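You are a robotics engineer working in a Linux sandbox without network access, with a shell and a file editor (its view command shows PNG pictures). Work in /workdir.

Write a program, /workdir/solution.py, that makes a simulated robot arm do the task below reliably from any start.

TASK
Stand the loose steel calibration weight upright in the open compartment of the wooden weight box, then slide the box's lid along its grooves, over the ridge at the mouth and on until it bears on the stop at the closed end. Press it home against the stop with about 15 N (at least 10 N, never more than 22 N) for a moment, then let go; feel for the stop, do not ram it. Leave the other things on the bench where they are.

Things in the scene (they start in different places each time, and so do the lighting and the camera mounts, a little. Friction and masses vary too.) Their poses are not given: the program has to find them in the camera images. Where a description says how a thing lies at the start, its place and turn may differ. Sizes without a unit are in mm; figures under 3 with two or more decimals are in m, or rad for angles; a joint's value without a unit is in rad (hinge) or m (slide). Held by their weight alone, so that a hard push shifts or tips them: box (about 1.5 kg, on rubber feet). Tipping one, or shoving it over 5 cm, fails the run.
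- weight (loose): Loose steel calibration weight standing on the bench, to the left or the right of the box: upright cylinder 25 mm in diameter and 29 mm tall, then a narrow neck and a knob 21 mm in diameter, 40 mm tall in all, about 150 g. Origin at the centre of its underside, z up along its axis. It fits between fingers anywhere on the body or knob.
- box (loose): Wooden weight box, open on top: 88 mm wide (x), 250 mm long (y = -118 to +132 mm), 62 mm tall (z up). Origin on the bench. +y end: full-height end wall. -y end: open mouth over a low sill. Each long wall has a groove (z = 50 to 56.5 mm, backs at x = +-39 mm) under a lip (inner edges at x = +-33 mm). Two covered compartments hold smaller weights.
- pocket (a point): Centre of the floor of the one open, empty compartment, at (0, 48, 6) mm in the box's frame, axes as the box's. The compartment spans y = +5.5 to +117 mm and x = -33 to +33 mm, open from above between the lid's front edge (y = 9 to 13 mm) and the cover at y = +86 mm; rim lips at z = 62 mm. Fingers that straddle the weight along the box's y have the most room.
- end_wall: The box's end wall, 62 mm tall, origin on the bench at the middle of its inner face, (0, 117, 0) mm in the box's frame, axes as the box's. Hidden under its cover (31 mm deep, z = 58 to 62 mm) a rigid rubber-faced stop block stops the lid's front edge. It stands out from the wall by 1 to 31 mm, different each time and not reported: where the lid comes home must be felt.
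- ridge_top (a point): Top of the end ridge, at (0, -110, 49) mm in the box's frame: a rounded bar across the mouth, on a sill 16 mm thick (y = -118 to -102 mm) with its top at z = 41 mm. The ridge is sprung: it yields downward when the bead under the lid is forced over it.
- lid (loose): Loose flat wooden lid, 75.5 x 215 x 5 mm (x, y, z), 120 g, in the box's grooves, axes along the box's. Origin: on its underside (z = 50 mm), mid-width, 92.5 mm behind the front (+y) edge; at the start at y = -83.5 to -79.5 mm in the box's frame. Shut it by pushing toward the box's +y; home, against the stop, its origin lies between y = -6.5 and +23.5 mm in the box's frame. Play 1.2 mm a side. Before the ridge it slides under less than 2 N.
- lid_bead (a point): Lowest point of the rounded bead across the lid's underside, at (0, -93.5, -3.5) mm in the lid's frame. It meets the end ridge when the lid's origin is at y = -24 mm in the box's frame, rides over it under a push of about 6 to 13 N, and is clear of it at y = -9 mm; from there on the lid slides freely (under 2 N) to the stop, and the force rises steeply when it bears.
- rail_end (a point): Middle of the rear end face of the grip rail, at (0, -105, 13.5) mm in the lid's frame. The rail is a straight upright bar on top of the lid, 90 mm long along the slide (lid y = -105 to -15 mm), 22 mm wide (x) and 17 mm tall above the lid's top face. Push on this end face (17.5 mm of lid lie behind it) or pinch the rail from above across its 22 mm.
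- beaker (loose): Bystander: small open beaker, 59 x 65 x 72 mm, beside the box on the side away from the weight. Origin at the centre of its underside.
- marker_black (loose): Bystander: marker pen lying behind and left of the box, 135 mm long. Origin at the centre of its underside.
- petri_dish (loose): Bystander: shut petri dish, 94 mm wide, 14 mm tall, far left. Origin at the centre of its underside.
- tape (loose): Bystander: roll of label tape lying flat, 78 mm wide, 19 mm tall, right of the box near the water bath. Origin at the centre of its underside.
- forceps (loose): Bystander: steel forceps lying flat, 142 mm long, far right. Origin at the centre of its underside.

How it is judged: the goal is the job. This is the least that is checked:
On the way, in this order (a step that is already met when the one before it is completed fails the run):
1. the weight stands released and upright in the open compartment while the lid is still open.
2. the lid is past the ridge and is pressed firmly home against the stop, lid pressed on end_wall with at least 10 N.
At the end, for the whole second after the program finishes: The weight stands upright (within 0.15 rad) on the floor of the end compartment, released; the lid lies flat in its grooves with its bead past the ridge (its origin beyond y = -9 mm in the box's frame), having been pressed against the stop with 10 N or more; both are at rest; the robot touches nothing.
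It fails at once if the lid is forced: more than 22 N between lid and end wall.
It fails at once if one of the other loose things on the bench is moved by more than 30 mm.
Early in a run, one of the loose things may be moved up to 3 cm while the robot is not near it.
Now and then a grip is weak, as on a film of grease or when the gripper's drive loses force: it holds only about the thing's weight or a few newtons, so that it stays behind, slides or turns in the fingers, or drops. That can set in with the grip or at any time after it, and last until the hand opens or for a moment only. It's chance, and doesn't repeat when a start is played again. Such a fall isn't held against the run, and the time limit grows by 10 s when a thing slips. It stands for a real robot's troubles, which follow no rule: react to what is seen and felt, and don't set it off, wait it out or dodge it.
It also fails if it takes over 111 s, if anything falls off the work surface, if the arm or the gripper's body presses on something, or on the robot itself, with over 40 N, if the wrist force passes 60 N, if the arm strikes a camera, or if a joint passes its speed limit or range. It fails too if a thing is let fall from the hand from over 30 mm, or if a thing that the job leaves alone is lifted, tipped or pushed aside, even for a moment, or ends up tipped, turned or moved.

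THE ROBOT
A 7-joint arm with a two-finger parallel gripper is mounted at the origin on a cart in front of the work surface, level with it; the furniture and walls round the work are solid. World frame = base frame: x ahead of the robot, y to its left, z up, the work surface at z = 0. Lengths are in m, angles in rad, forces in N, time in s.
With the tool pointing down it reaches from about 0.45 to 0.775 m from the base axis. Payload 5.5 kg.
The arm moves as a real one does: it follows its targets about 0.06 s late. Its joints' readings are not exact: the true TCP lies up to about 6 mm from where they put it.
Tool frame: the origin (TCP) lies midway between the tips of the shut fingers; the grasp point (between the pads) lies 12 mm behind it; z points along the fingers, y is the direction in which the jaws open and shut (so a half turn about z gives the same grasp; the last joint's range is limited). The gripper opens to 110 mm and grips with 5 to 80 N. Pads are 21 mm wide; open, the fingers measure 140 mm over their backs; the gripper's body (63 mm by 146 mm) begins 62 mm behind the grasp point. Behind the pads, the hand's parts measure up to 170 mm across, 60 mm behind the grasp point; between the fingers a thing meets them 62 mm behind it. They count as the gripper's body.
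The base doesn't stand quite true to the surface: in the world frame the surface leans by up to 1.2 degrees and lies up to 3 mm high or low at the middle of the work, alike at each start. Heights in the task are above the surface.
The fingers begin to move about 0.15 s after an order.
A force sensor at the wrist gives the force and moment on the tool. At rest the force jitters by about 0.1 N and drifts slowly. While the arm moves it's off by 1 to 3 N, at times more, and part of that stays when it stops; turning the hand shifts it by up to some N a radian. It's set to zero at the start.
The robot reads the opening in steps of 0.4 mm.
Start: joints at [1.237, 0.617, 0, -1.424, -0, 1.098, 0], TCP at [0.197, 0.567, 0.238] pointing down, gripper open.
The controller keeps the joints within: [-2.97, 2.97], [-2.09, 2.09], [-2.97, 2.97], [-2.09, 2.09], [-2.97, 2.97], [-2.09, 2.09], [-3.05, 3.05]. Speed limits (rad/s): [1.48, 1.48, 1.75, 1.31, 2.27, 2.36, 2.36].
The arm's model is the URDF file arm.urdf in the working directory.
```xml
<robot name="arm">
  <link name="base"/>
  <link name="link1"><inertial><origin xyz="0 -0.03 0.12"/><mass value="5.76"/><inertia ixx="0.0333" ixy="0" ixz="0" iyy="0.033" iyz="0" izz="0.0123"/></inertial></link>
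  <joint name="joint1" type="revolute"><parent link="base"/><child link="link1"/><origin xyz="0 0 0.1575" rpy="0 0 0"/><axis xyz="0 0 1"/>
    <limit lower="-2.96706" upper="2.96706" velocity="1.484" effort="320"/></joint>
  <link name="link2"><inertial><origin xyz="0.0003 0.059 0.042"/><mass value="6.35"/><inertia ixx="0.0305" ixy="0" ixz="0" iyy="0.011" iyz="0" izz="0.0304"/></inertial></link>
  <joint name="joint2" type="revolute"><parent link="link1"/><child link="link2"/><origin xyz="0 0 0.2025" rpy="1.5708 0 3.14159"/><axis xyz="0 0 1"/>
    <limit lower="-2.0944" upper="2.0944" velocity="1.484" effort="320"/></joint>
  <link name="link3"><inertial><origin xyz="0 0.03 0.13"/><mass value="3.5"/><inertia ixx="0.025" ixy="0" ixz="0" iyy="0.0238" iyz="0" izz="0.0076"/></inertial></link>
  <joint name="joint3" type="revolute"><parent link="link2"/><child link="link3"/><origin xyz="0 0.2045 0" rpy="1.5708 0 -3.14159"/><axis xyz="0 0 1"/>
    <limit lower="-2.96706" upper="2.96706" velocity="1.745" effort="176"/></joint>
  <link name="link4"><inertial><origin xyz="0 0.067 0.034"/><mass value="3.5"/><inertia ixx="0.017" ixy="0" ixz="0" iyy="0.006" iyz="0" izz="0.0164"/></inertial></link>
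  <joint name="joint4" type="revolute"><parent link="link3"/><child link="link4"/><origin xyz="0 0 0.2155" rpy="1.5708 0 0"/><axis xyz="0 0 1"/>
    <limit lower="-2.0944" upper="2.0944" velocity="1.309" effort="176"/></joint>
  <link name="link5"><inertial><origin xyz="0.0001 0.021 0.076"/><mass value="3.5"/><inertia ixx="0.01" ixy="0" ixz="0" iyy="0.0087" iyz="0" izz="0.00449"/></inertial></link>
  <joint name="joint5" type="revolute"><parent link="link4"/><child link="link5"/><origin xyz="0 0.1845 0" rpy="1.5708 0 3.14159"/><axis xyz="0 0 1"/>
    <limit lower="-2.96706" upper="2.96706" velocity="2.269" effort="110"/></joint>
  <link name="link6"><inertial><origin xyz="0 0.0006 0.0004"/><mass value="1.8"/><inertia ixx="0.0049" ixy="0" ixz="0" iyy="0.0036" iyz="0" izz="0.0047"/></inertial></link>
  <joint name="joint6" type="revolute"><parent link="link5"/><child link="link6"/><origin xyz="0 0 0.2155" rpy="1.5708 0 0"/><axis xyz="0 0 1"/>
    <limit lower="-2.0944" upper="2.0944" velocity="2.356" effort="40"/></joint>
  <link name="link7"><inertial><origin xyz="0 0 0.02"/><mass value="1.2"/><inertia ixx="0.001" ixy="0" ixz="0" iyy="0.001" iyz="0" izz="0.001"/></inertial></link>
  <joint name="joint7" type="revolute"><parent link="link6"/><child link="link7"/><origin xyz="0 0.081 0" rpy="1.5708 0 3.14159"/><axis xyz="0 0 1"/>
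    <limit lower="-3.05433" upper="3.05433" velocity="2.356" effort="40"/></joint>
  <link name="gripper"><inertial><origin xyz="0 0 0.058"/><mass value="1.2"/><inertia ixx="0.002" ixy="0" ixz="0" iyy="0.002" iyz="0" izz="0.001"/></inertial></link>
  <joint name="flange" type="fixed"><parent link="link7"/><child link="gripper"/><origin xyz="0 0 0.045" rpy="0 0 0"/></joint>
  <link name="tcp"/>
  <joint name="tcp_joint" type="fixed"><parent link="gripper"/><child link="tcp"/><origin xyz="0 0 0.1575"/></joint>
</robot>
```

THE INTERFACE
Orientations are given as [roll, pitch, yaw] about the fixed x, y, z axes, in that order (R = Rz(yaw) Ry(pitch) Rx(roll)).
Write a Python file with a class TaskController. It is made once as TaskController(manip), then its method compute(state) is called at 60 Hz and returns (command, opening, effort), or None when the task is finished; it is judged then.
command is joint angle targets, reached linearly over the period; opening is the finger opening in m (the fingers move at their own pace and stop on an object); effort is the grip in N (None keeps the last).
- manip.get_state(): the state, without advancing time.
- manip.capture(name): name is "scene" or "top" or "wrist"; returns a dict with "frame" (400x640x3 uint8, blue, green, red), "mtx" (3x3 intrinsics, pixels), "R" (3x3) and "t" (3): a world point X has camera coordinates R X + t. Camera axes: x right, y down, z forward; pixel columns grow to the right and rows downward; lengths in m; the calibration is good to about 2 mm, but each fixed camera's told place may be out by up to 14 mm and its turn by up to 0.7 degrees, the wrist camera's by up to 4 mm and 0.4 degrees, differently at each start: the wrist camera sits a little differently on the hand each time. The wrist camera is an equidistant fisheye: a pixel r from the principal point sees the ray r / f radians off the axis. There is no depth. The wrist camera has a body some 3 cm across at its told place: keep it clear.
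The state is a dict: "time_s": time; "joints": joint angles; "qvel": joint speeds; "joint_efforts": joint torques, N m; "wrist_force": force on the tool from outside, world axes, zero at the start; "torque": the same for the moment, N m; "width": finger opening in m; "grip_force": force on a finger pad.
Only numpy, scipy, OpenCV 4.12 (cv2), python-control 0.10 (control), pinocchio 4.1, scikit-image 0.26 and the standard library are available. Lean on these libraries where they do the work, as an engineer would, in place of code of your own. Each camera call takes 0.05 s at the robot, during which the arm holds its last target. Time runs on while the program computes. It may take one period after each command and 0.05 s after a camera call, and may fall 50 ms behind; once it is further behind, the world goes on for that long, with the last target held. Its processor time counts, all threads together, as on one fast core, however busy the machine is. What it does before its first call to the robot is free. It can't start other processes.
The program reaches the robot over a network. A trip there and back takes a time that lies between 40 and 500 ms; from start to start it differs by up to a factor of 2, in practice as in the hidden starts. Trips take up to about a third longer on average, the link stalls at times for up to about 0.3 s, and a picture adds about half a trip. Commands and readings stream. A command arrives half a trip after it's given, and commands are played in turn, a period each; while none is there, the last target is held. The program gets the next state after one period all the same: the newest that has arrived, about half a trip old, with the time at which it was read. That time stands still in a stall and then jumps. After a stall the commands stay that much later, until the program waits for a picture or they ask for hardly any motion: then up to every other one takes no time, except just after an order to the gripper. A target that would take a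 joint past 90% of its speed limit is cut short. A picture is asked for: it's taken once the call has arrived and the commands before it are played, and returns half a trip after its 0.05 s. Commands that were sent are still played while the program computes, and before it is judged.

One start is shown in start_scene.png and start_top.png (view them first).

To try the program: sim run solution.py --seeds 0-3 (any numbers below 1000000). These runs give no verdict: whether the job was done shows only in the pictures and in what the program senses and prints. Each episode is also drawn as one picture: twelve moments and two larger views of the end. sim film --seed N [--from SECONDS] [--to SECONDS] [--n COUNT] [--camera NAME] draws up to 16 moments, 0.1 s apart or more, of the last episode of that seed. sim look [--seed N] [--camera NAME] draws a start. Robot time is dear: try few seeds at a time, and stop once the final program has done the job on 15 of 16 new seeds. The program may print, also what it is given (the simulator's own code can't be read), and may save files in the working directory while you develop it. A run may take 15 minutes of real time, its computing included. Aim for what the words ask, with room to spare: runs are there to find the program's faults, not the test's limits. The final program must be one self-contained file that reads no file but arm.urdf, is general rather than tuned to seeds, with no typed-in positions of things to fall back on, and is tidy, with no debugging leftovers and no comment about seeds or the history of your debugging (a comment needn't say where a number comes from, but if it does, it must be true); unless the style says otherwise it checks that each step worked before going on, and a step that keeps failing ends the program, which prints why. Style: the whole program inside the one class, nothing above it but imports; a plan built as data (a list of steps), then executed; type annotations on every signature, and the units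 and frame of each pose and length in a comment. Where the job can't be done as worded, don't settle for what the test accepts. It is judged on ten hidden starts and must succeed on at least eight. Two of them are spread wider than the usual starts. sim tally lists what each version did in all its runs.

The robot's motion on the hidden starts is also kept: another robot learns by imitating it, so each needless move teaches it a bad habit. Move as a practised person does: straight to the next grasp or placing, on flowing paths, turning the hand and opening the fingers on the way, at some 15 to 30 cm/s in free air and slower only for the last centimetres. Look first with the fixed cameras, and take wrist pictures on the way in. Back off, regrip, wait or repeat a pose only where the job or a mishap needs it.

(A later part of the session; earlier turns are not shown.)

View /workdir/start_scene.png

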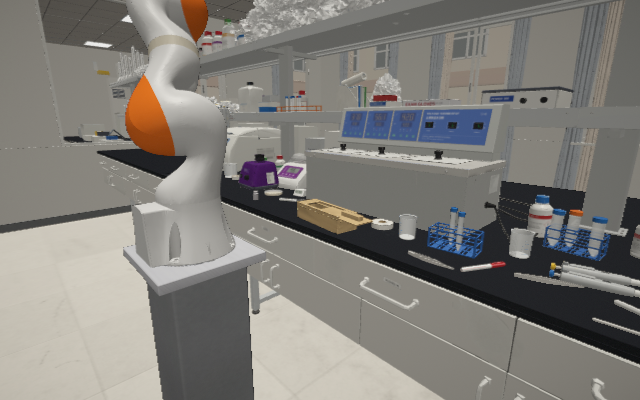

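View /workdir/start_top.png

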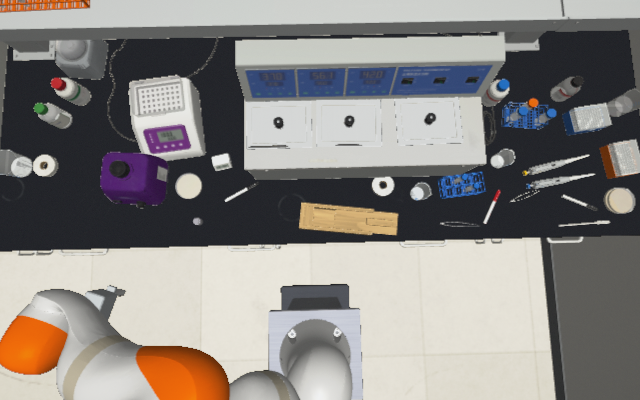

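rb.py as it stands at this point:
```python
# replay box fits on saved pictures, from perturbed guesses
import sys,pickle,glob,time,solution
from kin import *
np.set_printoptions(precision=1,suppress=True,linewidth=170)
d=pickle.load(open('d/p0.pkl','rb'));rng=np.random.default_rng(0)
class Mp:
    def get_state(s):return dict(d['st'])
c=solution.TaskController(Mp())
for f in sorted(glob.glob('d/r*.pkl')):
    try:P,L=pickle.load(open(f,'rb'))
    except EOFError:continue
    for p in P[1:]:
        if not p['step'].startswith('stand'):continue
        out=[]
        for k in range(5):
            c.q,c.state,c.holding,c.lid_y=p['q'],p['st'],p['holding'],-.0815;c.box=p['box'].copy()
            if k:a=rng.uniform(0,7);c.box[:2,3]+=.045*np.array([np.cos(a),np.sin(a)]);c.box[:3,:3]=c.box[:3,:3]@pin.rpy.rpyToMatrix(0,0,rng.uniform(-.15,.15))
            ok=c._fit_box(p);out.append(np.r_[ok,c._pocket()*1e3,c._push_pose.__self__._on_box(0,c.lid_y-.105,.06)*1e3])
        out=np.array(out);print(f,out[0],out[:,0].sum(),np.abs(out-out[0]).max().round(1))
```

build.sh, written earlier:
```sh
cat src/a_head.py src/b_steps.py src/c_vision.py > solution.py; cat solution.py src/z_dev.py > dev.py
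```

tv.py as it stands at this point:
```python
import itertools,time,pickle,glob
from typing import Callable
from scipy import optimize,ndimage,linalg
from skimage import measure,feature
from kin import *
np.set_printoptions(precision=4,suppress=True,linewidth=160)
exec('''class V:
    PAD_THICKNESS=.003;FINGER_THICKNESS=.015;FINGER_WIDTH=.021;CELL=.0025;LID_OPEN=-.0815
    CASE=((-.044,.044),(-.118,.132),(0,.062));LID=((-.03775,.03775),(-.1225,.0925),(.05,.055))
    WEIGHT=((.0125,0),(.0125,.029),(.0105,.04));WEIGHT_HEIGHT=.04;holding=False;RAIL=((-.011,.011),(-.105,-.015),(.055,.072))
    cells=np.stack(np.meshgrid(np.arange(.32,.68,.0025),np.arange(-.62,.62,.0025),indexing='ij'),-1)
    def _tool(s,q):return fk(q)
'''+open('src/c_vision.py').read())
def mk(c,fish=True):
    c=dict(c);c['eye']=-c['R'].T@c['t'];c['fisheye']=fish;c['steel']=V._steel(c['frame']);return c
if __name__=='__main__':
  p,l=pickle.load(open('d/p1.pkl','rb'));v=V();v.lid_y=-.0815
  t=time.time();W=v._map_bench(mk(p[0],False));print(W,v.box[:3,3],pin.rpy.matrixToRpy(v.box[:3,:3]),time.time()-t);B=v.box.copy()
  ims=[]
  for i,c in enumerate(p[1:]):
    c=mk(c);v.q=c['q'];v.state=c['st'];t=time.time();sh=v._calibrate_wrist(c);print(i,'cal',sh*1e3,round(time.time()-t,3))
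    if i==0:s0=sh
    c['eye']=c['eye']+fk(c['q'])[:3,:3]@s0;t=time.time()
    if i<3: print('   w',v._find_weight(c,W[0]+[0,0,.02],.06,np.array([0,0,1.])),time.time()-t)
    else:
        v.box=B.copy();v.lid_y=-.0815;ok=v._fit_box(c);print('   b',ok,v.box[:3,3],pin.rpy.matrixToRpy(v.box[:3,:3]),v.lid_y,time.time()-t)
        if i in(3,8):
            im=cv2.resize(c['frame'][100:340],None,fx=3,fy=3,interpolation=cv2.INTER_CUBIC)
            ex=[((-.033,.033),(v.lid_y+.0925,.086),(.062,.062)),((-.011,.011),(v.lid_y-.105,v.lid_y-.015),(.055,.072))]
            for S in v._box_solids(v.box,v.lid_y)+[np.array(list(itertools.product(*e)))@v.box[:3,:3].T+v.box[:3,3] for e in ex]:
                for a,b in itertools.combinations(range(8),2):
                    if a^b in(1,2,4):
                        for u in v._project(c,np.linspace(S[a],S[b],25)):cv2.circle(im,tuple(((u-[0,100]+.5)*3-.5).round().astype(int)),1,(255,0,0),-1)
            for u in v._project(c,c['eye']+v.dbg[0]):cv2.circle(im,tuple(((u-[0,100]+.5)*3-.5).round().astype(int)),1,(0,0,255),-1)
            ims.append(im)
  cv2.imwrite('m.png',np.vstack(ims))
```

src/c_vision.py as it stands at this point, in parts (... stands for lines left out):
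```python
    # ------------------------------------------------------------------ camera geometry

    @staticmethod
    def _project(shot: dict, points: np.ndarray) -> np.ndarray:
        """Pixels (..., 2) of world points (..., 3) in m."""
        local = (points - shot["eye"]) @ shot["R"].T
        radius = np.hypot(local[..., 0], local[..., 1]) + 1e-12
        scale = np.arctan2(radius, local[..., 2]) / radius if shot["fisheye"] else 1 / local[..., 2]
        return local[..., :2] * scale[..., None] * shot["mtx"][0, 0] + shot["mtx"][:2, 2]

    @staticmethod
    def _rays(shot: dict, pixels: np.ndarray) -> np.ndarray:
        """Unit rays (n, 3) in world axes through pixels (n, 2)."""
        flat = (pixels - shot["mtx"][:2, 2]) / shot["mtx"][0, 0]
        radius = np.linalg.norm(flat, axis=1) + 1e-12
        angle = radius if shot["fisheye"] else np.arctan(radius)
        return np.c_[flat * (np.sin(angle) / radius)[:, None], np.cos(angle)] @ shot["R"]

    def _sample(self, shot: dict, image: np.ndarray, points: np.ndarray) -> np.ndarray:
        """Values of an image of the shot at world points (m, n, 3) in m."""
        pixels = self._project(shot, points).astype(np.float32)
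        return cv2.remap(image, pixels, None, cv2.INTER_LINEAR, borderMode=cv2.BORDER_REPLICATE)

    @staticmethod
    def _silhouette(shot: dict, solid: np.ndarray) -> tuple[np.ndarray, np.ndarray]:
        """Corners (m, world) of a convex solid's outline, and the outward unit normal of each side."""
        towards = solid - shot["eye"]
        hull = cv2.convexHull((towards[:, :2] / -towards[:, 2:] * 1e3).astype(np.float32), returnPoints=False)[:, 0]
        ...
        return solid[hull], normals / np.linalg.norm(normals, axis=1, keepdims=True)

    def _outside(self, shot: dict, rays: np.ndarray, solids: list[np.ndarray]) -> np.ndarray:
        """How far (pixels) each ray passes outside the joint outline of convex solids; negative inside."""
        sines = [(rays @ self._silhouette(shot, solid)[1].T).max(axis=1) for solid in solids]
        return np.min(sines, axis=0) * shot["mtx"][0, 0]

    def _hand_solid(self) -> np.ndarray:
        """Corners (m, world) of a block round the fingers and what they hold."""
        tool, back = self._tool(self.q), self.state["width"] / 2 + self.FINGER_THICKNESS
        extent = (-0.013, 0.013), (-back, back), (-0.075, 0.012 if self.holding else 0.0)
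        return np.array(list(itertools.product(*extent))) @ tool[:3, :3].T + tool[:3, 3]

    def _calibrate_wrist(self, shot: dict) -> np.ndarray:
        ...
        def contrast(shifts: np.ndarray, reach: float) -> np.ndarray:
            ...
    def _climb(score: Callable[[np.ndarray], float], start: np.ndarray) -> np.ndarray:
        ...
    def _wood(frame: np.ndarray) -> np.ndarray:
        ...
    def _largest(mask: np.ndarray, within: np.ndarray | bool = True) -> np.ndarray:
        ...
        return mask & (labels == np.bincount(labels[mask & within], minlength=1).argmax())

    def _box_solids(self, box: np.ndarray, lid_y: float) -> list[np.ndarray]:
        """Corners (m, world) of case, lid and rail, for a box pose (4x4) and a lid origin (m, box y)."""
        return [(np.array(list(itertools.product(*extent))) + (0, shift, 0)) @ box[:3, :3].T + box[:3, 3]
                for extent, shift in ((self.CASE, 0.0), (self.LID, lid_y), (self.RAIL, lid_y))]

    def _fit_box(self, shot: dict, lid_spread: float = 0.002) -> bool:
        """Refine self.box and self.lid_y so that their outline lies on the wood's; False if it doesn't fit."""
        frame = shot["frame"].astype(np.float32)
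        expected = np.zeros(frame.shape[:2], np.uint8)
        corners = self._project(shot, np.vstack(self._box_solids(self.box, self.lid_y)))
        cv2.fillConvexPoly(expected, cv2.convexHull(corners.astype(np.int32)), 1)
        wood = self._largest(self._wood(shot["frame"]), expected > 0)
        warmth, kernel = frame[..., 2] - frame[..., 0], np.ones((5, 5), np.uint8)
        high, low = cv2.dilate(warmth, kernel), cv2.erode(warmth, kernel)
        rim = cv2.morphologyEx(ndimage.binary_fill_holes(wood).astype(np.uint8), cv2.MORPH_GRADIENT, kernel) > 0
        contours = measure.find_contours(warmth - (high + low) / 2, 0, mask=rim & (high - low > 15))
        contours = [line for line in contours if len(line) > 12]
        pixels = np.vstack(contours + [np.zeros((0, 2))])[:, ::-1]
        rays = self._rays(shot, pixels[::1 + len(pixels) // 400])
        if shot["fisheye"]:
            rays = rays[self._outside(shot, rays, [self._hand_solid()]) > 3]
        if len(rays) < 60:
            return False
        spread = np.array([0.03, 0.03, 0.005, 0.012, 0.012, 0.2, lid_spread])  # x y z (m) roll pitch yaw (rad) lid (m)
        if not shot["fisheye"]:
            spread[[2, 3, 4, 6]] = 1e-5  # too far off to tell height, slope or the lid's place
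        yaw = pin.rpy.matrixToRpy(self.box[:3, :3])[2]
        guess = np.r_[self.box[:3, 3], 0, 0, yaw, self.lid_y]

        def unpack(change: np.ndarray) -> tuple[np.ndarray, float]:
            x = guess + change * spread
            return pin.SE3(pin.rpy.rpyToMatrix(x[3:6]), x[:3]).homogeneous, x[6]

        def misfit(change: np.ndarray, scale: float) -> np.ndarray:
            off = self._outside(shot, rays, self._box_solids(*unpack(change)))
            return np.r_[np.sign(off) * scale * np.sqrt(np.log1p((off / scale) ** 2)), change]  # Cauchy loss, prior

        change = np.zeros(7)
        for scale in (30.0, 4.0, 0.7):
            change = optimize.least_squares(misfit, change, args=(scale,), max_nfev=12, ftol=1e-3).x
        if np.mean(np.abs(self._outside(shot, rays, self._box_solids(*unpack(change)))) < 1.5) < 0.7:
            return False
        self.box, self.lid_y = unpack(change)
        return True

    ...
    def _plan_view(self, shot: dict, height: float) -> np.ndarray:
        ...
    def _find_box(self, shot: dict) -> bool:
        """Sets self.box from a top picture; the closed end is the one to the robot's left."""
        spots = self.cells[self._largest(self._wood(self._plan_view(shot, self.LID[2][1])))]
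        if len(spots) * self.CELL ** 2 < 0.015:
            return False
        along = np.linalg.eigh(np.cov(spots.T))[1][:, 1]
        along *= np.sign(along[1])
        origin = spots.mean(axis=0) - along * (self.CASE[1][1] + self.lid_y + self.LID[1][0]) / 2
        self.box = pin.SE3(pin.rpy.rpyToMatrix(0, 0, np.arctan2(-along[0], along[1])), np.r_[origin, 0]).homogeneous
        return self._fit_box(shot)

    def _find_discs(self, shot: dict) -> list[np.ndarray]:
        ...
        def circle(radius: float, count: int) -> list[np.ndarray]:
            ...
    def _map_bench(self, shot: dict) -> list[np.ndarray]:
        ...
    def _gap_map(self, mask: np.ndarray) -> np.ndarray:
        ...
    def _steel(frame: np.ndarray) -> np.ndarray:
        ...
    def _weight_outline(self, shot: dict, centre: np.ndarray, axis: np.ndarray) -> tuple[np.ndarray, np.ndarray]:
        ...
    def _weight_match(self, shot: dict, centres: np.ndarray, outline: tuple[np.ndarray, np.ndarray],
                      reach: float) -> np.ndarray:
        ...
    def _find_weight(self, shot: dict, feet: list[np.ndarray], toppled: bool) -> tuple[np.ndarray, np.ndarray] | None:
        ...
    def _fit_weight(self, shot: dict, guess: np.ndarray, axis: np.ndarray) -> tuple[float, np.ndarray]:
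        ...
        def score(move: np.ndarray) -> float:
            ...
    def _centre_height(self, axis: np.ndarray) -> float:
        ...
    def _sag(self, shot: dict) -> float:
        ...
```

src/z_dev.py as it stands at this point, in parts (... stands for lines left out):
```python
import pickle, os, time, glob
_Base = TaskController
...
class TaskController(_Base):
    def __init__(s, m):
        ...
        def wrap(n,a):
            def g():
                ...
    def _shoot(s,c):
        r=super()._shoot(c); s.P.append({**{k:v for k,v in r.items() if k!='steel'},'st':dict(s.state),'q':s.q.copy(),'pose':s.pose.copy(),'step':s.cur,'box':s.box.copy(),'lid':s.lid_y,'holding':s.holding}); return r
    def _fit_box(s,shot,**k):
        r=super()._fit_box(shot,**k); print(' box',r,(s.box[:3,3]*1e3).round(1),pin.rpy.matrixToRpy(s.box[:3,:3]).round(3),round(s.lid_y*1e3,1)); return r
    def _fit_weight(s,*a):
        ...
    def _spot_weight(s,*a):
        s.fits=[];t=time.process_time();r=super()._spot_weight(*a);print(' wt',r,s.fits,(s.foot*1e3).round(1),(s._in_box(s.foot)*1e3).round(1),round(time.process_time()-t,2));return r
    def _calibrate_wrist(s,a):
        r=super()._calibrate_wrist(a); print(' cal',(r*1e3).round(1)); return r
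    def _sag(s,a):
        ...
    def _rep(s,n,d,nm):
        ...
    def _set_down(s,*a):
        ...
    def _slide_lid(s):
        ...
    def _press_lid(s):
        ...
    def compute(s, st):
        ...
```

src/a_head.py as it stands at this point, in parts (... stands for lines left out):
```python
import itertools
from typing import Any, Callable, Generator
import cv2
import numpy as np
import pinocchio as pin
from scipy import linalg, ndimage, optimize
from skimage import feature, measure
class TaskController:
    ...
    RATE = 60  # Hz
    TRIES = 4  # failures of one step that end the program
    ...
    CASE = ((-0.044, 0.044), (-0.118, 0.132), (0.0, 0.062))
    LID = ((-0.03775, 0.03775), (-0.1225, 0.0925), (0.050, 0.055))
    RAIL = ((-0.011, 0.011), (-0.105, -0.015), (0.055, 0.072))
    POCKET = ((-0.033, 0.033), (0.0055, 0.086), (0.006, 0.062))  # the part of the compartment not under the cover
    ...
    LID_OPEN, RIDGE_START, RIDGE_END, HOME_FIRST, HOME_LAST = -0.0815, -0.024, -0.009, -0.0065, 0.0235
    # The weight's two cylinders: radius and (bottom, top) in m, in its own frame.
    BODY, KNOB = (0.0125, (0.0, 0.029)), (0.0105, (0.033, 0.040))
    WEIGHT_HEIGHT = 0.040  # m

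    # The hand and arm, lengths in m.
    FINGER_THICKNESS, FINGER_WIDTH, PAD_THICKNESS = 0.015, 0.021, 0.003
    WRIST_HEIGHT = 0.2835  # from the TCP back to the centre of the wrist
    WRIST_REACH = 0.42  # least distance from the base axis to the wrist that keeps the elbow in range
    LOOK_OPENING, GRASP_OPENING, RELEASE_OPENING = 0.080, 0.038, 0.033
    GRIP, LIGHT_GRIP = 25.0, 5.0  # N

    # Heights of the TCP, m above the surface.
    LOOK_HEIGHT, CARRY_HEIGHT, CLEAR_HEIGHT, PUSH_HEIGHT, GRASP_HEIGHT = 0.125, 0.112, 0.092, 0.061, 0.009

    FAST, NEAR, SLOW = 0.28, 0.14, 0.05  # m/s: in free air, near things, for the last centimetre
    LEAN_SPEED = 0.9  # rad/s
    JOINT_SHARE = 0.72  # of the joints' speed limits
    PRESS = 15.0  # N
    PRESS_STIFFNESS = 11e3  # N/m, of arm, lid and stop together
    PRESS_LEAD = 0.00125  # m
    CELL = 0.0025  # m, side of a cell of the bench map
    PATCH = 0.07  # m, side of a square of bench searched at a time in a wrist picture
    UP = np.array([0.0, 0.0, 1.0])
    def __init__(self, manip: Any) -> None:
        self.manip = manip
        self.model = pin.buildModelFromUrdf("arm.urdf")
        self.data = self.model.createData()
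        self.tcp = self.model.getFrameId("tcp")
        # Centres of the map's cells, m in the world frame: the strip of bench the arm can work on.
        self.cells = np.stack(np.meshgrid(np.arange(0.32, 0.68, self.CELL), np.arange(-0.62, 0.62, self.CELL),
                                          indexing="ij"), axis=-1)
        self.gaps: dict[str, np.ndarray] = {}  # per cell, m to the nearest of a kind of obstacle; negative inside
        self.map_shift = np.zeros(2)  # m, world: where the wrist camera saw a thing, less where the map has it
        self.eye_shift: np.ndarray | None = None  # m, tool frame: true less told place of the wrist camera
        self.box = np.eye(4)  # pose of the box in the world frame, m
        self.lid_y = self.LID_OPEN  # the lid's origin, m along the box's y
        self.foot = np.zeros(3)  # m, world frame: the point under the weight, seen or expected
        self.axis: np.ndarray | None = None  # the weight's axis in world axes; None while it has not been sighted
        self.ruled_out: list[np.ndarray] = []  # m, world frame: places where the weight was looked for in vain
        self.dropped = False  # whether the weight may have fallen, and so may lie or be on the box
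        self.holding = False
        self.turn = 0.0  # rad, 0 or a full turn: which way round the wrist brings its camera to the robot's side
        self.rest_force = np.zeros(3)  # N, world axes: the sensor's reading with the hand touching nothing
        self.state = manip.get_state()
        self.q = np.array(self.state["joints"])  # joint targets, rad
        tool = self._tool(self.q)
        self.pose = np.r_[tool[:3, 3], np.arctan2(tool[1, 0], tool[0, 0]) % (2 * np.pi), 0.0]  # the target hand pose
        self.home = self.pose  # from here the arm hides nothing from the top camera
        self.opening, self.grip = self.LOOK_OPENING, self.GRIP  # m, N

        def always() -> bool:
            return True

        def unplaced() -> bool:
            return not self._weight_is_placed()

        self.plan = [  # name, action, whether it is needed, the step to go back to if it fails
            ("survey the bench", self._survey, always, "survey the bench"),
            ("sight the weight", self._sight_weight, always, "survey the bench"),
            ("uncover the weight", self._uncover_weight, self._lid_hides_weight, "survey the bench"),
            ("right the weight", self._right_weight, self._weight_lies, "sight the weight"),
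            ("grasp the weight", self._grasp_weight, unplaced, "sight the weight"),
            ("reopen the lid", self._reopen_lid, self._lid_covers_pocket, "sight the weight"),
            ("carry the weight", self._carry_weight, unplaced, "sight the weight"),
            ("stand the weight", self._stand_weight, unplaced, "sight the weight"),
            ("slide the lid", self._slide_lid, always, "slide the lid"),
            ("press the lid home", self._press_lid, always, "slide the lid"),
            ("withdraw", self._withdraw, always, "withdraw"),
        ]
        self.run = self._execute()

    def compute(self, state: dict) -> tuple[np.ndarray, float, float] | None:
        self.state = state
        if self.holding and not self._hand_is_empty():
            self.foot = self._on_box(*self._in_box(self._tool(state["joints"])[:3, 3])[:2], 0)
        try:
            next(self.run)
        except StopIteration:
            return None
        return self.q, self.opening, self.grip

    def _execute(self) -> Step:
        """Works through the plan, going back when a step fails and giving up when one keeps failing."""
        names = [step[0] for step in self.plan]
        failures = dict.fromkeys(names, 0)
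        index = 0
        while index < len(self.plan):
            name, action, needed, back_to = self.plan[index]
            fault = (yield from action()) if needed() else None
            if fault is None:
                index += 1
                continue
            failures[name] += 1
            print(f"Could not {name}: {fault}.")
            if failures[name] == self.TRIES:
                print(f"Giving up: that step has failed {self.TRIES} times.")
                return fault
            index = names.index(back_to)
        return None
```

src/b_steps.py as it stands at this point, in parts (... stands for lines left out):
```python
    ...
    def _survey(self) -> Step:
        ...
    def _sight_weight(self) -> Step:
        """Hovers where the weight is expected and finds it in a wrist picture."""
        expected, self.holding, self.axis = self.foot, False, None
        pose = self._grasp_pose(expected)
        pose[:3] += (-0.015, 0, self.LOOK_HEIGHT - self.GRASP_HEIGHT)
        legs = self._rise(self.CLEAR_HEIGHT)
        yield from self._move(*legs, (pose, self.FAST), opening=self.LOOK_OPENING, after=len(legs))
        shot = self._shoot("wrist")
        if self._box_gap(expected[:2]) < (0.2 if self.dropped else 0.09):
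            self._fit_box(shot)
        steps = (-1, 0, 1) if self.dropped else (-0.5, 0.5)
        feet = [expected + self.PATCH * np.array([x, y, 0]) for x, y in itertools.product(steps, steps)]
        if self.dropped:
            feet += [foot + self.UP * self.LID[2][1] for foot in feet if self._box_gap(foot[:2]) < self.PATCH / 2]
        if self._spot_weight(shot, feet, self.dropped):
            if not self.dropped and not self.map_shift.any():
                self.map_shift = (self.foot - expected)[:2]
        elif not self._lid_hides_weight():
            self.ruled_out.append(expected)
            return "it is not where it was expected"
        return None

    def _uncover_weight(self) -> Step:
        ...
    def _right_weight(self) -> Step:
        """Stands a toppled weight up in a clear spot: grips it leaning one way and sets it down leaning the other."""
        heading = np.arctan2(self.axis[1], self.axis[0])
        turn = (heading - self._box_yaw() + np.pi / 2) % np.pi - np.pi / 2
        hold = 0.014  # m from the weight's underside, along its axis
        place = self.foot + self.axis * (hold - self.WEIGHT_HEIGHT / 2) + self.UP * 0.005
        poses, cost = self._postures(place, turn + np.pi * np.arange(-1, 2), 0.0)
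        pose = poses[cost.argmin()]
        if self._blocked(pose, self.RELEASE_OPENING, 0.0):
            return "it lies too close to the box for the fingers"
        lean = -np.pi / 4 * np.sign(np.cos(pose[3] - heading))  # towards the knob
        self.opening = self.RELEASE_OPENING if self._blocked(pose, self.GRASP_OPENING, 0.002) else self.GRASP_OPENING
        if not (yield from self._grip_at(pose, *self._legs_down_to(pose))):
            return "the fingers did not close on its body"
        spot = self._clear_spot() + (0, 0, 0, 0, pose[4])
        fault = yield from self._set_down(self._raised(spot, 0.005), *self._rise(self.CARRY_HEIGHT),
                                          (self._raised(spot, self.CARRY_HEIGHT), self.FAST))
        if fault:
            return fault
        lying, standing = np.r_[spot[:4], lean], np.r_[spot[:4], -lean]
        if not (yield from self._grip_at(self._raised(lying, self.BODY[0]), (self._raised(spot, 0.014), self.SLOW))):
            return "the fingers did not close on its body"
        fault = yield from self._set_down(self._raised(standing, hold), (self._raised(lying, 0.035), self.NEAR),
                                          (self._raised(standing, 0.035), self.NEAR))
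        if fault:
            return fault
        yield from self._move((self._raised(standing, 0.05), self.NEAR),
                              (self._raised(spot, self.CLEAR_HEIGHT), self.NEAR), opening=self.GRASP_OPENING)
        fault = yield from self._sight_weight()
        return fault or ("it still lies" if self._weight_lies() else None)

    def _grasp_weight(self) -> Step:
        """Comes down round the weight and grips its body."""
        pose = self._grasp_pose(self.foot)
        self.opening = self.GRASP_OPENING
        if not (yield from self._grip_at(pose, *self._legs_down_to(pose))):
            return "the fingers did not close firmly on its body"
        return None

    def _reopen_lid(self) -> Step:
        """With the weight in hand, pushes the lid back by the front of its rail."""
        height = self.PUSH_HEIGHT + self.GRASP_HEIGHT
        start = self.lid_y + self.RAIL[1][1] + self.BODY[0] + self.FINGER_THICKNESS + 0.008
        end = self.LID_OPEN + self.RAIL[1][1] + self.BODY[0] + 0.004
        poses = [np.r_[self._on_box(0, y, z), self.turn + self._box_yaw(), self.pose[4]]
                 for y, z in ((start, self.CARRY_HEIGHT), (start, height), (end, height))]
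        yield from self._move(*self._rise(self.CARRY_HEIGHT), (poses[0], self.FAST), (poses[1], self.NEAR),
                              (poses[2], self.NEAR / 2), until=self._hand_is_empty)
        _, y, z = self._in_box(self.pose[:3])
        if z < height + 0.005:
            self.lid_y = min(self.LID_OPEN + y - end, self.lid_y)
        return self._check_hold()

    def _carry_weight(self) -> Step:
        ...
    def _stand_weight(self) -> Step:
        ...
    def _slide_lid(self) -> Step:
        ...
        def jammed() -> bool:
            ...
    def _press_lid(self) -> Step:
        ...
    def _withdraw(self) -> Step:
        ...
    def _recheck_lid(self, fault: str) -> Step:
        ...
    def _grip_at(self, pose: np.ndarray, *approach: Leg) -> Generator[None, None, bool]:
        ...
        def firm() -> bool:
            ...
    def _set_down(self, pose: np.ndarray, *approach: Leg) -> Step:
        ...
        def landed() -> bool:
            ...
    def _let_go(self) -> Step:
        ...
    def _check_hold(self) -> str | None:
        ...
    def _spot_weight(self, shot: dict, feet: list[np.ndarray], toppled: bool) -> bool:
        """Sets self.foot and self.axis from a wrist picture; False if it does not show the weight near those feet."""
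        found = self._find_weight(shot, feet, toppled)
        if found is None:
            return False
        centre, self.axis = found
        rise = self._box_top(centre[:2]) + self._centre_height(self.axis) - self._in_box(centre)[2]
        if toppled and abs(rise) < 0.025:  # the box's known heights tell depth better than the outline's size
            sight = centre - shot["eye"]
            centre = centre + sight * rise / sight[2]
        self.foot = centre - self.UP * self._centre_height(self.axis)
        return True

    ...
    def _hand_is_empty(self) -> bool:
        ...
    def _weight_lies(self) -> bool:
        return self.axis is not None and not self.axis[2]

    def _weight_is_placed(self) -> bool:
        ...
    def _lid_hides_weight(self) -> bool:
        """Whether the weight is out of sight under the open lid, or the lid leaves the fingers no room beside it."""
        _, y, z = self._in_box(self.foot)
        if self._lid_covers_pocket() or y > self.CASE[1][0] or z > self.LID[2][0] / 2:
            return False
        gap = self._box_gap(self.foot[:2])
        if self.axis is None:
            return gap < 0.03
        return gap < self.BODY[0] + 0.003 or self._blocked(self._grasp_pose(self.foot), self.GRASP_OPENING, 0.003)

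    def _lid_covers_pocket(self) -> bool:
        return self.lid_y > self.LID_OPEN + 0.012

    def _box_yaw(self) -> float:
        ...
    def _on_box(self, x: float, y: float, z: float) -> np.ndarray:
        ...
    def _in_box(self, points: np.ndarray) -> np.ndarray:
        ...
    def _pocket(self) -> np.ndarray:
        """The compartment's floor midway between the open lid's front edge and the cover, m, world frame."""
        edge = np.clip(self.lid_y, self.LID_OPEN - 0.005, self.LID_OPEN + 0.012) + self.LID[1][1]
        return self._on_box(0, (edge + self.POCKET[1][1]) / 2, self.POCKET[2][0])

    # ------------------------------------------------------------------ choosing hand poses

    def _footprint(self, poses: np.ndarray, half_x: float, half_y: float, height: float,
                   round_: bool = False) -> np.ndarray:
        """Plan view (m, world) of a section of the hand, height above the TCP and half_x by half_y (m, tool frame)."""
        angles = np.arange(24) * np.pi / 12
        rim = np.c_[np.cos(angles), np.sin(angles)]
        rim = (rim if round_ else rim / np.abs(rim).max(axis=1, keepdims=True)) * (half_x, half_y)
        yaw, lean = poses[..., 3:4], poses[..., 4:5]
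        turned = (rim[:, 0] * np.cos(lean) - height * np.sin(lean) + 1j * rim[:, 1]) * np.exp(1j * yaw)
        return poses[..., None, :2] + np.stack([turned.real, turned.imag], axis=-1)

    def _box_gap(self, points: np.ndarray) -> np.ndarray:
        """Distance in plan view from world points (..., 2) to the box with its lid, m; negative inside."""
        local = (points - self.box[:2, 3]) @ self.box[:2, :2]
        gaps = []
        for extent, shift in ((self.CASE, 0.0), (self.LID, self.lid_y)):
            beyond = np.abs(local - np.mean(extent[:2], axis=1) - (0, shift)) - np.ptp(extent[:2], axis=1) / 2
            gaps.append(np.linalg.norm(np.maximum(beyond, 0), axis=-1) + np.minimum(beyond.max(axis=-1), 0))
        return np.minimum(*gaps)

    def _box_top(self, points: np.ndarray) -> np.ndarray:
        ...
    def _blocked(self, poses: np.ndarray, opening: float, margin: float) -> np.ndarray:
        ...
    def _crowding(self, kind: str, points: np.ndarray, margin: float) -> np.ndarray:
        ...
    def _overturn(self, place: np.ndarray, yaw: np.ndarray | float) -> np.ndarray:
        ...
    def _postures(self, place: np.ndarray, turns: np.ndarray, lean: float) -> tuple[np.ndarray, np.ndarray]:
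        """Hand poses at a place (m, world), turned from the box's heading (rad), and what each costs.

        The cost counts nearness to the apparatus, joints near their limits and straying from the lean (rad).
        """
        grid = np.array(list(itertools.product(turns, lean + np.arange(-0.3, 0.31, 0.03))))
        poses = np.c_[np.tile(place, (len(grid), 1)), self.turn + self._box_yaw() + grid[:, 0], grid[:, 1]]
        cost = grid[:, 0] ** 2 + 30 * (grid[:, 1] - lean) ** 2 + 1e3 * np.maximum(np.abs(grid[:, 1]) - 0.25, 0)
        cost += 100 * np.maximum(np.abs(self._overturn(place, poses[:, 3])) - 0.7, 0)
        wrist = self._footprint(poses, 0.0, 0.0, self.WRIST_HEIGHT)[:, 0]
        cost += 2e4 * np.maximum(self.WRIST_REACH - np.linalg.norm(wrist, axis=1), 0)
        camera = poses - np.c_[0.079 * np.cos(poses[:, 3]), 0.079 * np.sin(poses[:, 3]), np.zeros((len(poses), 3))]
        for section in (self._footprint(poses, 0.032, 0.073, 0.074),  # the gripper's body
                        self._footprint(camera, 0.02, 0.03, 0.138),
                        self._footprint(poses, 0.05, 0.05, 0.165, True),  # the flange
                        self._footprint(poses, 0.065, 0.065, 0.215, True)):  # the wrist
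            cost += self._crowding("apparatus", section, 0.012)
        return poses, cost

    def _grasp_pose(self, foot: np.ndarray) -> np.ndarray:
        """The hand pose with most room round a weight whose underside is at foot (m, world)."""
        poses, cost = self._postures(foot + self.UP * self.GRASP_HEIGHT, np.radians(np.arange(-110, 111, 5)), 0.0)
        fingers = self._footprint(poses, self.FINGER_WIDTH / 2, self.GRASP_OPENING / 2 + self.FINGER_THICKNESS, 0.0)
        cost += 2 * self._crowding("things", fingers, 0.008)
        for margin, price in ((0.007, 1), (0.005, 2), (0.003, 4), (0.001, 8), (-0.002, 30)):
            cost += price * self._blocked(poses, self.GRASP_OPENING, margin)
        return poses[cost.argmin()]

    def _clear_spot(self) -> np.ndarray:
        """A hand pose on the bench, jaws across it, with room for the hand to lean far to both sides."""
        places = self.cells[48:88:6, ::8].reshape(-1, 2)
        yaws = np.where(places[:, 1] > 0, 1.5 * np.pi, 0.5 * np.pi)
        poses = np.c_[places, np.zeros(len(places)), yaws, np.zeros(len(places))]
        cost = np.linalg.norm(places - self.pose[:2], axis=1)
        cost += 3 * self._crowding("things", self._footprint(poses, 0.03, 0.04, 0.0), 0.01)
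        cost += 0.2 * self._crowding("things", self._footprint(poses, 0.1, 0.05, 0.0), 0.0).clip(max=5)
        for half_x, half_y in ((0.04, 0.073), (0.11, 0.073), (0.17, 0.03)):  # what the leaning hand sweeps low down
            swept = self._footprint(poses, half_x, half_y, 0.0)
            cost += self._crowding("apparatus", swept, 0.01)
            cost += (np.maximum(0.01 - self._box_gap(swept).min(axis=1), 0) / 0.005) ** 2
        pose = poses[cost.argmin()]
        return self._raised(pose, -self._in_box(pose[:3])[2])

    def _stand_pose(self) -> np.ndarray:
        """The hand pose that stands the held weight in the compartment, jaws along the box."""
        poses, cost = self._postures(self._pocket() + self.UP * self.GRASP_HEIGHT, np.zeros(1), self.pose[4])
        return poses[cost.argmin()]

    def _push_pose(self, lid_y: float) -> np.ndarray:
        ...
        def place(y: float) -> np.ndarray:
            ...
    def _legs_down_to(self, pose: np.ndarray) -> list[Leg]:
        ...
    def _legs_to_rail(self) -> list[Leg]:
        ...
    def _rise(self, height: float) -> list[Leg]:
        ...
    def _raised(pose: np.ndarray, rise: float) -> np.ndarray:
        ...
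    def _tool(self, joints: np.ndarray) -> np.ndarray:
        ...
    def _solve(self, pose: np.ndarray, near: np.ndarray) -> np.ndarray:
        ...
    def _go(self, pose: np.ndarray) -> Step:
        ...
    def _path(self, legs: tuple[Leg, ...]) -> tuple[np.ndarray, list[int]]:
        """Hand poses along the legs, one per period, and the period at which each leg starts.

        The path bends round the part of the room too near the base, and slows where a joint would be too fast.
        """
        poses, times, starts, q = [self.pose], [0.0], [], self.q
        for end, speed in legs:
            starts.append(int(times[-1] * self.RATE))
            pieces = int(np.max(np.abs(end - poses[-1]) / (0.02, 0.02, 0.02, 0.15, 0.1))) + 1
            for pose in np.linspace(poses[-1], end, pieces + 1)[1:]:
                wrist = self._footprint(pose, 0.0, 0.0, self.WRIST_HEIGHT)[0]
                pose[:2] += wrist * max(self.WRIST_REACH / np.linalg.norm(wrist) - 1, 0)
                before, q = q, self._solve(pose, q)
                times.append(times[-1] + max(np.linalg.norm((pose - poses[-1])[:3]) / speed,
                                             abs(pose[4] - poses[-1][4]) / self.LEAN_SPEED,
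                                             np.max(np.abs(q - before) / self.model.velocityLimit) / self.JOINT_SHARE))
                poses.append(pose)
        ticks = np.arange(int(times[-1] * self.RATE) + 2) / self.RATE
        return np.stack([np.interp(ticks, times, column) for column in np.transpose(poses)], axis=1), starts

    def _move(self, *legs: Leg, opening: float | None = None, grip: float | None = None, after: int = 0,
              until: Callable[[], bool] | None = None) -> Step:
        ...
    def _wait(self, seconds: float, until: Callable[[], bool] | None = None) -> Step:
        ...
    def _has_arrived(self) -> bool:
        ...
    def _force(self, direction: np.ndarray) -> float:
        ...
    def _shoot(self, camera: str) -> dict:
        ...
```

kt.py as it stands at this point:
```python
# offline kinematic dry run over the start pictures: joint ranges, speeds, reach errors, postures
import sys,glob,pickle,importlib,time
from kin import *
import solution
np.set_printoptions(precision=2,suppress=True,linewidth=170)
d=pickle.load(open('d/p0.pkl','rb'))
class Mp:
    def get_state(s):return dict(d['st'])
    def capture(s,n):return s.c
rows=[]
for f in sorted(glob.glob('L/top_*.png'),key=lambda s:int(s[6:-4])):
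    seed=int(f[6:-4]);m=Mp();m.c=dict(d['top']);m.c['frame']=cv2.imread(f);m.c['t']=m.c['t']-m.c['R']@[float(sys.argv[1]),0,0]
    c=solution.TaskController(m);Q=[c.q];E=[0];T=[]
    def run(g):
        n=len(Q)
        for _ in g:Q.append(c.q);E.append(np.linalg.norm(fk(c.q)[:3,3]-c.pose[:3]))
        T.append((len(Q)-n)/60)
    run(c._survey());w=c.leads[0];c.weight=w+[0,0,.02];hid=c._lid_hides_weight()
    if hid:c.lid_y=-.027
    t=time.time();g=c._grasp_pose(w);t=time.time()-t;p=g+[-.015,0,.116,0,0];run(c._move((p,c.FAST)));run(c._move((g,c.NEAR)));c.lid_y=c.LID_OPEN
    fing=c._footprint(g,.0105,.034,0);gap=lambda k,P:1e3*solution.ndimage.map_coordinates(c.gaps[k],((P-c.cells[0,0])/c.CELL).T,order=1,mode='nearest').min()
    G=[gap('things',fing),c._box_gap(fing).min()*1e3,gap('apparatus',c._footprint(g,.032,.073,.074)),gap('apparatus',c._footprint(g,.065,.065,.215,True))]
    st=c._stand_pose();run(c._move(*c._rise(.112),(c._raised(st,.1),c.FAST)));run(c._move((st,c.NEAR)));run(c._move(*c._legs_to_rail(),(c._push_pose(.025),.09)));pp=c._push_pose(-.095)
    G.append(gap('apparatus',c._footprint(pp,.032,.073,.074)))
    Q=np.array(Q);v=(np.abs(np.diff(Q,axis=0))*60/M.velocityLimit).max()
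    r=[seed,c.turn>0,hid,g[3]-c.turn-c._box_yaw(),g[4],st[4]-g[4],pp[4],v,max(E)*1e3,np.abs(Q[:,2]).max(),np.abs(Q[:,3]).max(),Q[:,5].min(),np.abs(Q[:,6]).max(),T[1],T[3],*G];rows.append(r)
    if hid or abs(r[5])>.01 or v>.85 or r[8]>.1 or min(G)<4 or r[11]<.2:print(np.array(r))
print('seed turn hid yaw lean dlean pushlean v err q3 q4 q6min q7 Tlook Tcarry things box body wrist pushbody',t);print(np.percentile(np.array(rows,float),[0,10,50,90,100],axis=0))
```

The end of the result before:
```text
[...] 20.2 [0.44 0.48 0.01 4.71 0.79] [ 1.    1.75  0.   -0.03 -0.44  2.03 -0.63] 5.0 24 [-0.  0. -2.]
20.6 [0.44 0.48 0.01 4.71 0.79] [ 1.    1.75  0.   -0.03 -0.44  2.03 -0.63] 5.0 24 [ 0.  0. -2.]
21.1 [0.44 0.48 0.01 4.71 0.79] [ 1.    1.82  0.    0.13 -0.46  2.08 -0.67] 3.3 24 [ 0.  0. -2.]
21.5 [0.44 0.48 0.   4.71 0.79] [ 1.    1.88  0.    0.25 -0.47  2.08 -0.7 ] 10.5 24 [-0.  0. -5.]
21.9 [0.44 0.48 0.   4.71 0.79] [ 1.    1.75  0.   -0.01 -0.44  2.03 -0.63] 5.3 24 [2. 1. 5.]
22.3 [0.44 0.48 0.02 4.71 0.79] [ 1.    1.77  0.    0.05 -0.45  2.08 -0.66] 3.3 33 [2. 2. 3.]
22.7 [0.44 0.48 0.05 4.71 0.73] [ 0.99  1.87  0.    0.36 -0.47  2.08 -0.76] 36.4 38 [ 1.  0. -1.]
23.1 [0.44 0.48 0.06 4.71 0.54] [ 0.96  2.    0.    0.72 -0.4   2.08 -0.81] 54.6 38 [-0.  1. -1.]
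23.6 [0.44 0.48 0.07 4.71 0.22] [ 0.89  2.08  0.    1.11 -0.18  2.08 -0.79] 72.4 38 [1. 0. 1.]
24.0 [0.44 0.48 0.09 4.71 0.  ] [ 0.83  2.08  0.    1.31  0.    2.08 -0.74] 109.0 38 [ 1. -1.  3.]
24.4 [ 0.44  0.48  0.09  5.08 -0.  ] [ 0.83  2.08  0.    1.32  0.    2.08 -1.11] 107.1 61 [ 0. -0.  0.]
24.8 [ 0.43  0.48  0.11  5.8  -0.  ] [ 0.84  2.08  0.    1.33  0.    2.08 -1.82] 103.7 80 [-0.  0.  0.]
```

```bash
cd /workdir; python - <<'E'
def rep(start,end,new):
    global s
    a=s.index(start);b=s.index(end,a) if end else len(s);s=s[:a]+new+s[b:]
def sub(a,b):
    global s
    assert a in s,a
    s=s.replace(a,b)
s=open('src/c_vision.py').read()
rep('    def _hand_solid','    def _calibrate','''    def _hand_solids(self) -> list[np.ndarray]:
        """Corners (m, world) of blocks that cover the hand, and what it holds, in a wrist picture."""
        tool, inner = self._tool(self.q), self.state["width"] / 2
        extents = [((-0.013, 0.013), (side * inner, side * (inner + self.FINGER_THICKNESS)), (-0.075, 0.0))
                   for side in (-1, 1)]
        extents.append(((-0.034, 0.034), (-0.085, 0.085), (-0.076, -0.072)))
        if self.holding:
            extents.append(((-0.015, 0.015), (-inner, inner), (-0.035, 0.012)))
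        return [np.array(list(itertools.product(*extent))) @ tool[:3, :3].T + tool[:3, 3] for extent in extents]

''')
sub("[self._hand_solid()]) > 3","self._hand_solids()) > 3")
sub("lid_spread: float = 0.002","lid_spread: float = 0.01")
sub("< 1.5) < 0.7","< 1.5) < 0.6")
sub('''        """Refine self.box and self.lid_y so that their outline lies on the wood's; False if it doesn't fit."""''','''        """Refines self.box and self.lid_y (trusted to lid_spread, m) on the wood's outline; False if they don't fit."""''')
open('src/c_vision.py','w').write(s)

s=open('src/a_head.py').read()
rep('        def always()','        self.run = ','''        def always() -> bool:
            return True

        def empty_handed() -> bool:
            return not self.holding

        def holding() -> bool:
            return self.holding

        def loose() -> bool:
            return not self.holding and not self._weight_is_placed()

        def lid_in_way() -> bool:
            return self.holding and self._lid_covers_pocket()

        self.plan = [  # name, action, whether it is needed, the step to go back to if it fails
            ("survey the bench", self._survey, always, "survey the bench"),
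            ("sight the weight", self._sight_weight, empty_handed, "survey the bench"),
            ("uncover the weight", self._uncover_weight, self._lid_hides_weight, "survey the bench"),
            ("right the weight", self._right_weight, self._weight_lies, "sight the weight"),
            ("grasp the weight", self._grasp_weight, loose, "sight the weight"),
            ("reopen the lid", self._reopen_lid, lid_in_way, "sight the weight"),
            ("carry the weight", self._carry_weight, holding, "sight the weight"),
            ("stand the weight", self._stand_weight, holding, "sight the weight"),
            ("slide the lid", self._slide_lid, always, "slide the lid"),
            ("press the lid home", self._press_lid, always, "slide the lid"),
            ("withdraw", self._withdraw, always, "withdraw"),
        ]
''')
sub('''            fault = (yield from action()) if needed() else None
''','''            try:
                fault = (yield from action()) if needed() else None
            except RuntimeError as refusal:  # a move that the arm cannot make
                fault = str(refusal)
''')
sub("    WRIST_REACH = 0.42  # least distance from the base axis to the wrist that keeps the elbow in range","    WRIST_REACH = (0.42, 0.76)  # distances from the base axis to the wrist that keep the elbow well in range")
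sub("    PATCH =","    NO_ROOM = 60.0  # the cost from which a hand pose counts as a collision\n    PATCH =")
open('src/a_head.py','w').write(s)

s=open('src/b_steps.py').read()
s=s.replace("self.WRIST_REACH","self.WRIST_REACH[0]")
sub("            self._fit_box(shot)\n        steps","            self._fit_box(shot, 0.01 if self.dropped else 0.002)\n        steps")
sub("        expected, self.holding, self.axis = self.foot, False, None\n        pose = self._grasp_pose(expected)\n","        expected, self.axis = self.foot, None\n        pose, _ = self._grasp_pose(expected)\n")
sub("if toppled and abs(rise) < 0.025:  # the box's known heights tell depth better than the outline's size","if toppled and abs(rise) < 0.025 and self._box_gap(centre[:2]) < 0.1:\n            # The fitted box tells the depth better than the outline's size does.")
sub('''        if self._blocked(pose, self.RELEASE_OPENING, 0.0):
            return "it lies too close to the box for the fingers"
''','''        if cost.min() > self.NO_ROOM or self._blocked(pose, self.RELEASE_OPENING, 0.0):
            return "the hand has no room where it lies"
        spot = self._clear_spot()
        if spot is None:
            return "there is no clear spot to do it in"
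''')
sub('''        spot = self._clear_spot() + (0, 0, 0, 0, pose[4])
''','''        spot[4] = pose[4]
''')
sub('''        lying, standing = np.r_[spot[:4], lean], np.r_[spot[:4], -lean]
''','''        spot[4], lying, standing = 0.0, np.r_[spot[:4], lean], np.r_[spot[:4], -lean]
''')
sub('''        if not (yield from self._grip_at(self._raised(lying, self.BODY[0]), (self._raised(spot, 0.014), self.SLOW))):''','''        if not (yield from self._grip_at(self._raised(lying, self.BODY[0]), (self._raised(self.pose, 0.01), self.SLOW))):''')
sub('''        pose = self._grasp_pose(self.foot)
        self.opening''','''        pose, cost = self._grasp_pose(self.foot)
        if cost > self.NO_ROOM:
            return "the hand has no room round it"
        self.opening''')
sub("        return self.axis is not None and not self.axis[2]","        return not self.holding and self.axis is not None and not self.axis[2]")
sub("        if self._lid_covers_pocket() or y >","        if self.holding or self.lid_y > self.RIDGE_START - 0.02 or y >")
sub("""        return gap < self.BODY[0] + 0.003 or self._blocked(self._grasp_pose(self.foot), self.GRASP_OPENING, 0.003)""","""        pose, _ = self._grasp_pose(self.foot)
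        return gap < self.BODY[0] + 0.003 or self._blocked(pose, self.GRASP_OPENING, 0.003)""")
sub("        return self.lid_y > self.LID_OPEN + 0.012","        return self.lid_y > self.LID_OPEN + 0.007")
sub("self.LID_OPEN - 0.005, self.LID_OPEN + 0.012)","self.LID_OPEN - 0.005, self.LID_OPEN + 0.007)")
sub("self.BODY[0] + 0.004\n","self.BODY[0] + 0.001\n")
sub('''    def _grasp_pose(self, foot: np.ndarray) -> np.ndarray:
        """The hand pose with most room round a weight whose underside is at foot (m, world)."""''','''    def _grasp_pose(self, foot: np.ndarray) -> tuple[np.ndarray, float]:
        """The hand pose with most room round a weight whose underside is at foot (m, world), and its cost."""''')
sub('''self.GRASP_OPENING, margin)
        return poses[cost.argmin()]''','''self.GRASP_OPENING, margin)
        return poses[cost.argmin()], cost.min()''')
sub("(-0.002, 30)","(-0.002, self.NO_ROOM)")
rep('    def _clear_spot','    def _stand_pose','''    def _clear_spot(self) -> np.ndarray | None:
        """A hand pose on the bench from which the hand has room to lean an eighth of a turn both ways."""
        poses = np.array([(x, y, 0, np.arctan2(y, x) + np.pi + turn, 0) for turn in np.arange(-1.2, 1.3, 0.2)
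                          for x in np.arange(0.43, 0.54, 0.02) for y in np.arange(-0.46, 0.47, 0.02)])
        cost = np.linalg.norm(poses[:, :2] - self.pose[:2], axis=1)
        cost += 3 * self._crowding("things", self._footprint(poses, 0.03, 0.04, 0.0), 0.01)
        for lean in (-np.pi / 4, np.pi / 4):
            leaning = poses + (0, 0, 0, 0, lean)
            reach = np.linalg.norm(self._footprint(leaning, 0.0, 0.0, self.WRIST_HEIGHT)[:, 0], axis=1)
            cost += self.NO_ROOM * ((reach < self.WRIST_REACH[0]) | (reach > self.WRIST_REACH[1]))
            body, camera, *wrist = self._sections(leaning)
            cost += sum(self._crowding("apparatus", section, 0.02) for section in (body, camera, *wrist))
            for low in (body, camera) if lean > 0 else (body,):
                cost += self._crowding("things", low, 0.0).clip(max=3)
                cost += (np.maximum(0.02 - self._box_gap(low).min(axis=1), 0) / 0.005) ** 2
        pose = poses[cost.argmin()]
        return self._raised(pose, -self._in_box(pose[:3])[2]) if cost.min() < self.NO_ROOM / 4 else None

''')
rep("        camera = poses - np.c_","        return poses, cost",'''        cost += sum(self._crowding("apparatus", section, 0.012) for section in self._sections(poses))
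''')
sub('''    def _box_gap(''','''    def _sections(self, poses: np.ndarray) -> list[np.ndarray]:
        """Footprints (m, world) of the gripper's body, the camera, the flange and the wrist in hand poses."""
        return [self._footprint(poses, 0.032, 0.073, 0.074), self._footprint(poses, 0.02, 0.03, 0.138, ahead=-0.079),
                self._footprint(poses, 0.05, 0.05, 0.165, oval=True), self._footprint(poses, 0.065, 0.065, 0.215, oval=True)]

    def _box_gap(''')
rep("    def _footprint","        return poses[..., None, :2]",'''    @staticmethod
    def _footprint(poses: np.ndarray, half_x: float, half_y: float, height: float, ahead: float = 0.0,
                   oval: bool = False) -> np.ndarray:
        """Plan view (..., n, 2; m, world) of a section of the hand in hand poses.

        The section is half_x by half_y, height behind the TCP and ahead of it along x (m, tool frame).
        """
        angles = np.arange(24) * np.pi / 12
        rim = np.c_[np.cos(angles), np.sin(angles)]
        rim = (rim if oval else rim / np.abs(rim).max(axis=1, keepdims=True)) * (half_x, half_y) + (ahead, 0)
        yaw, lean = poses[..., 3:4], poses[..., 4:5]
        turned = (rim[:, 0] * np.cos(lean) - height * np.sin(lean) + 1j * rim[:, 1]) * np.exp(1j * yaw)
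''')
sub('''                before, q = q, self._solve(pose, q)
''','''                before, q = q, self._solve(pose, q)
                if np.linalg.norm(self._tool(q)[:3, 3] - pose[:3]) > 0.003:
                    raise RuntimeError("the way there is out of the arm's reach")
''')
open('src/b_steps.py','w').write(s)
s=open('src/z_dev.py').read()
sub("def _fit_box(s,shot,**k):\n        r=super()._fit_box(shot,**k)","def _fit_box(s,shot,*a,**k):\n        r=super()._fit_box(shot,*a,**k)")
open('src/z_dev.py','w').write(s)
s=open('kt.py').read()
sub("w=c.leads[0];c.weight=w+[0,0,.02];","w=c.foot;c.axis=c.UP;")
sub("g=c._grasp_pose(w);t=","g,gc=c._grasp_pose(w);t=")
sub("T[1],T[3],*G]","T[1],T[3],*G,gc]")
sub("    if hid or abs","""    t=time.time();run(c._move((c._raised(st,.1),c.FAST)));sp=c._clear_spot();t=time.time()-t
    if sp is None:print(seed,'nospot')
    else:
        n=len(Q);Q=list(Q)
        try:
            run(c._move((c._raised(sp,.11),c.FAST),(sp,c.NEAR),(sp+[0,0,.02,0,.785],c.NEAR),(sp+[0,0,.02,0,-.785],c.NEAR),(c._raised(sp,.11),c.FAST),(c._raised(st,.1),c.FAST)))
            Z=np.array(Q[n:]);SP.append([*sp[:2],sp[3],(np.abs(np.diff(Z,axis=0))*60/M.velocityLimit).max(),np.abs(Z[:,5]).min(),np.abs(Z[:,4]).max(),np.abs(Z[:,6]).max(),T[-1],np.abs(c.q-Q[n]).max()])
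        except RuntimeError as e:print(seed,e,sp,c.turn)
    if hid or gc>15 or abs""")
sub("rows=[]","rows=[];SP=[]")
s+="\nprint(np.percentile(SP,[0,10,50,90,100],axis=0))"
open('kt.py','w').write(s)
E
sh build.sh; python kt.py 0.022; python rb.py | tail -12
```

```text
d/r005.pkl [   1.   470.9   61.1    4.7  426.8 -168.9   61.4] 5.0 0.0
d/r005.pkl [   1.   471.4   61.7    2.6  426.6 -168.    61.5] 5.0 0.0
d/r006.pkl [  1.  516.2 150.    1.2 524.7 -83.   59.2] 5.0 0.0
d/r006.pkl [  1.  516.4 149.7   1.  525.3 -83.9  57.8] 5.0 0.0
d/r007.pkl [   1.   457.8  -33.7    5.8  439.1 -262.9   64.5] 5.0 0.0
d/r007.pkl [   1.   458.   -33.6    5.6  439.4 -263.5   63.6] 5.0 0.0
d/r008.pkl [   1.   440.6   -6.2    5.2  452.9 -237.5   66. ] 5.0 0.0
d/r008.pkl [   1.   440.4   -7.     6.   453.3 -239.3   64.2] 5.0 0.0
d/r009.pkl [   1.   503.4   28.4    4.4  454.3 -200.9   63.1] 5.0 0.0
d/r009.pkl [   1.   503.3   28.9    3.5  454.4 -200.4   62.1] 5.0 0.0
d/r010.pkl [   1.   474.6  -57.4    5.1  457.  -290.4   62.7] 5.0 0.0
d/r010.pkl [   1.   474.7  -56.9    4.4  457.1 -289.8   62.3] 5.0 0.0
Traceback (most recent call last):
  File "/workdir/kt.py", line 27, in <module>
    t=time.time();run(c._move((c._raised(st,.1),c.FAST)));sp=c._clear_spot();t=time.time()-t
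                  ~~~^^^^^^^^^^^^^^^^^^^^^^^^^^^^^^^^^^^^
  File "/workdir/kt.py", line 16, in run
    for _ in g:Q.append(c.q);E.append(np.linalg.norm(fk(c.q)[:3,3]-c.pose[:3]))
               ^^^^^^^^
AttributeError: 'numpy.ndarray' object has no attribute 'append'
```

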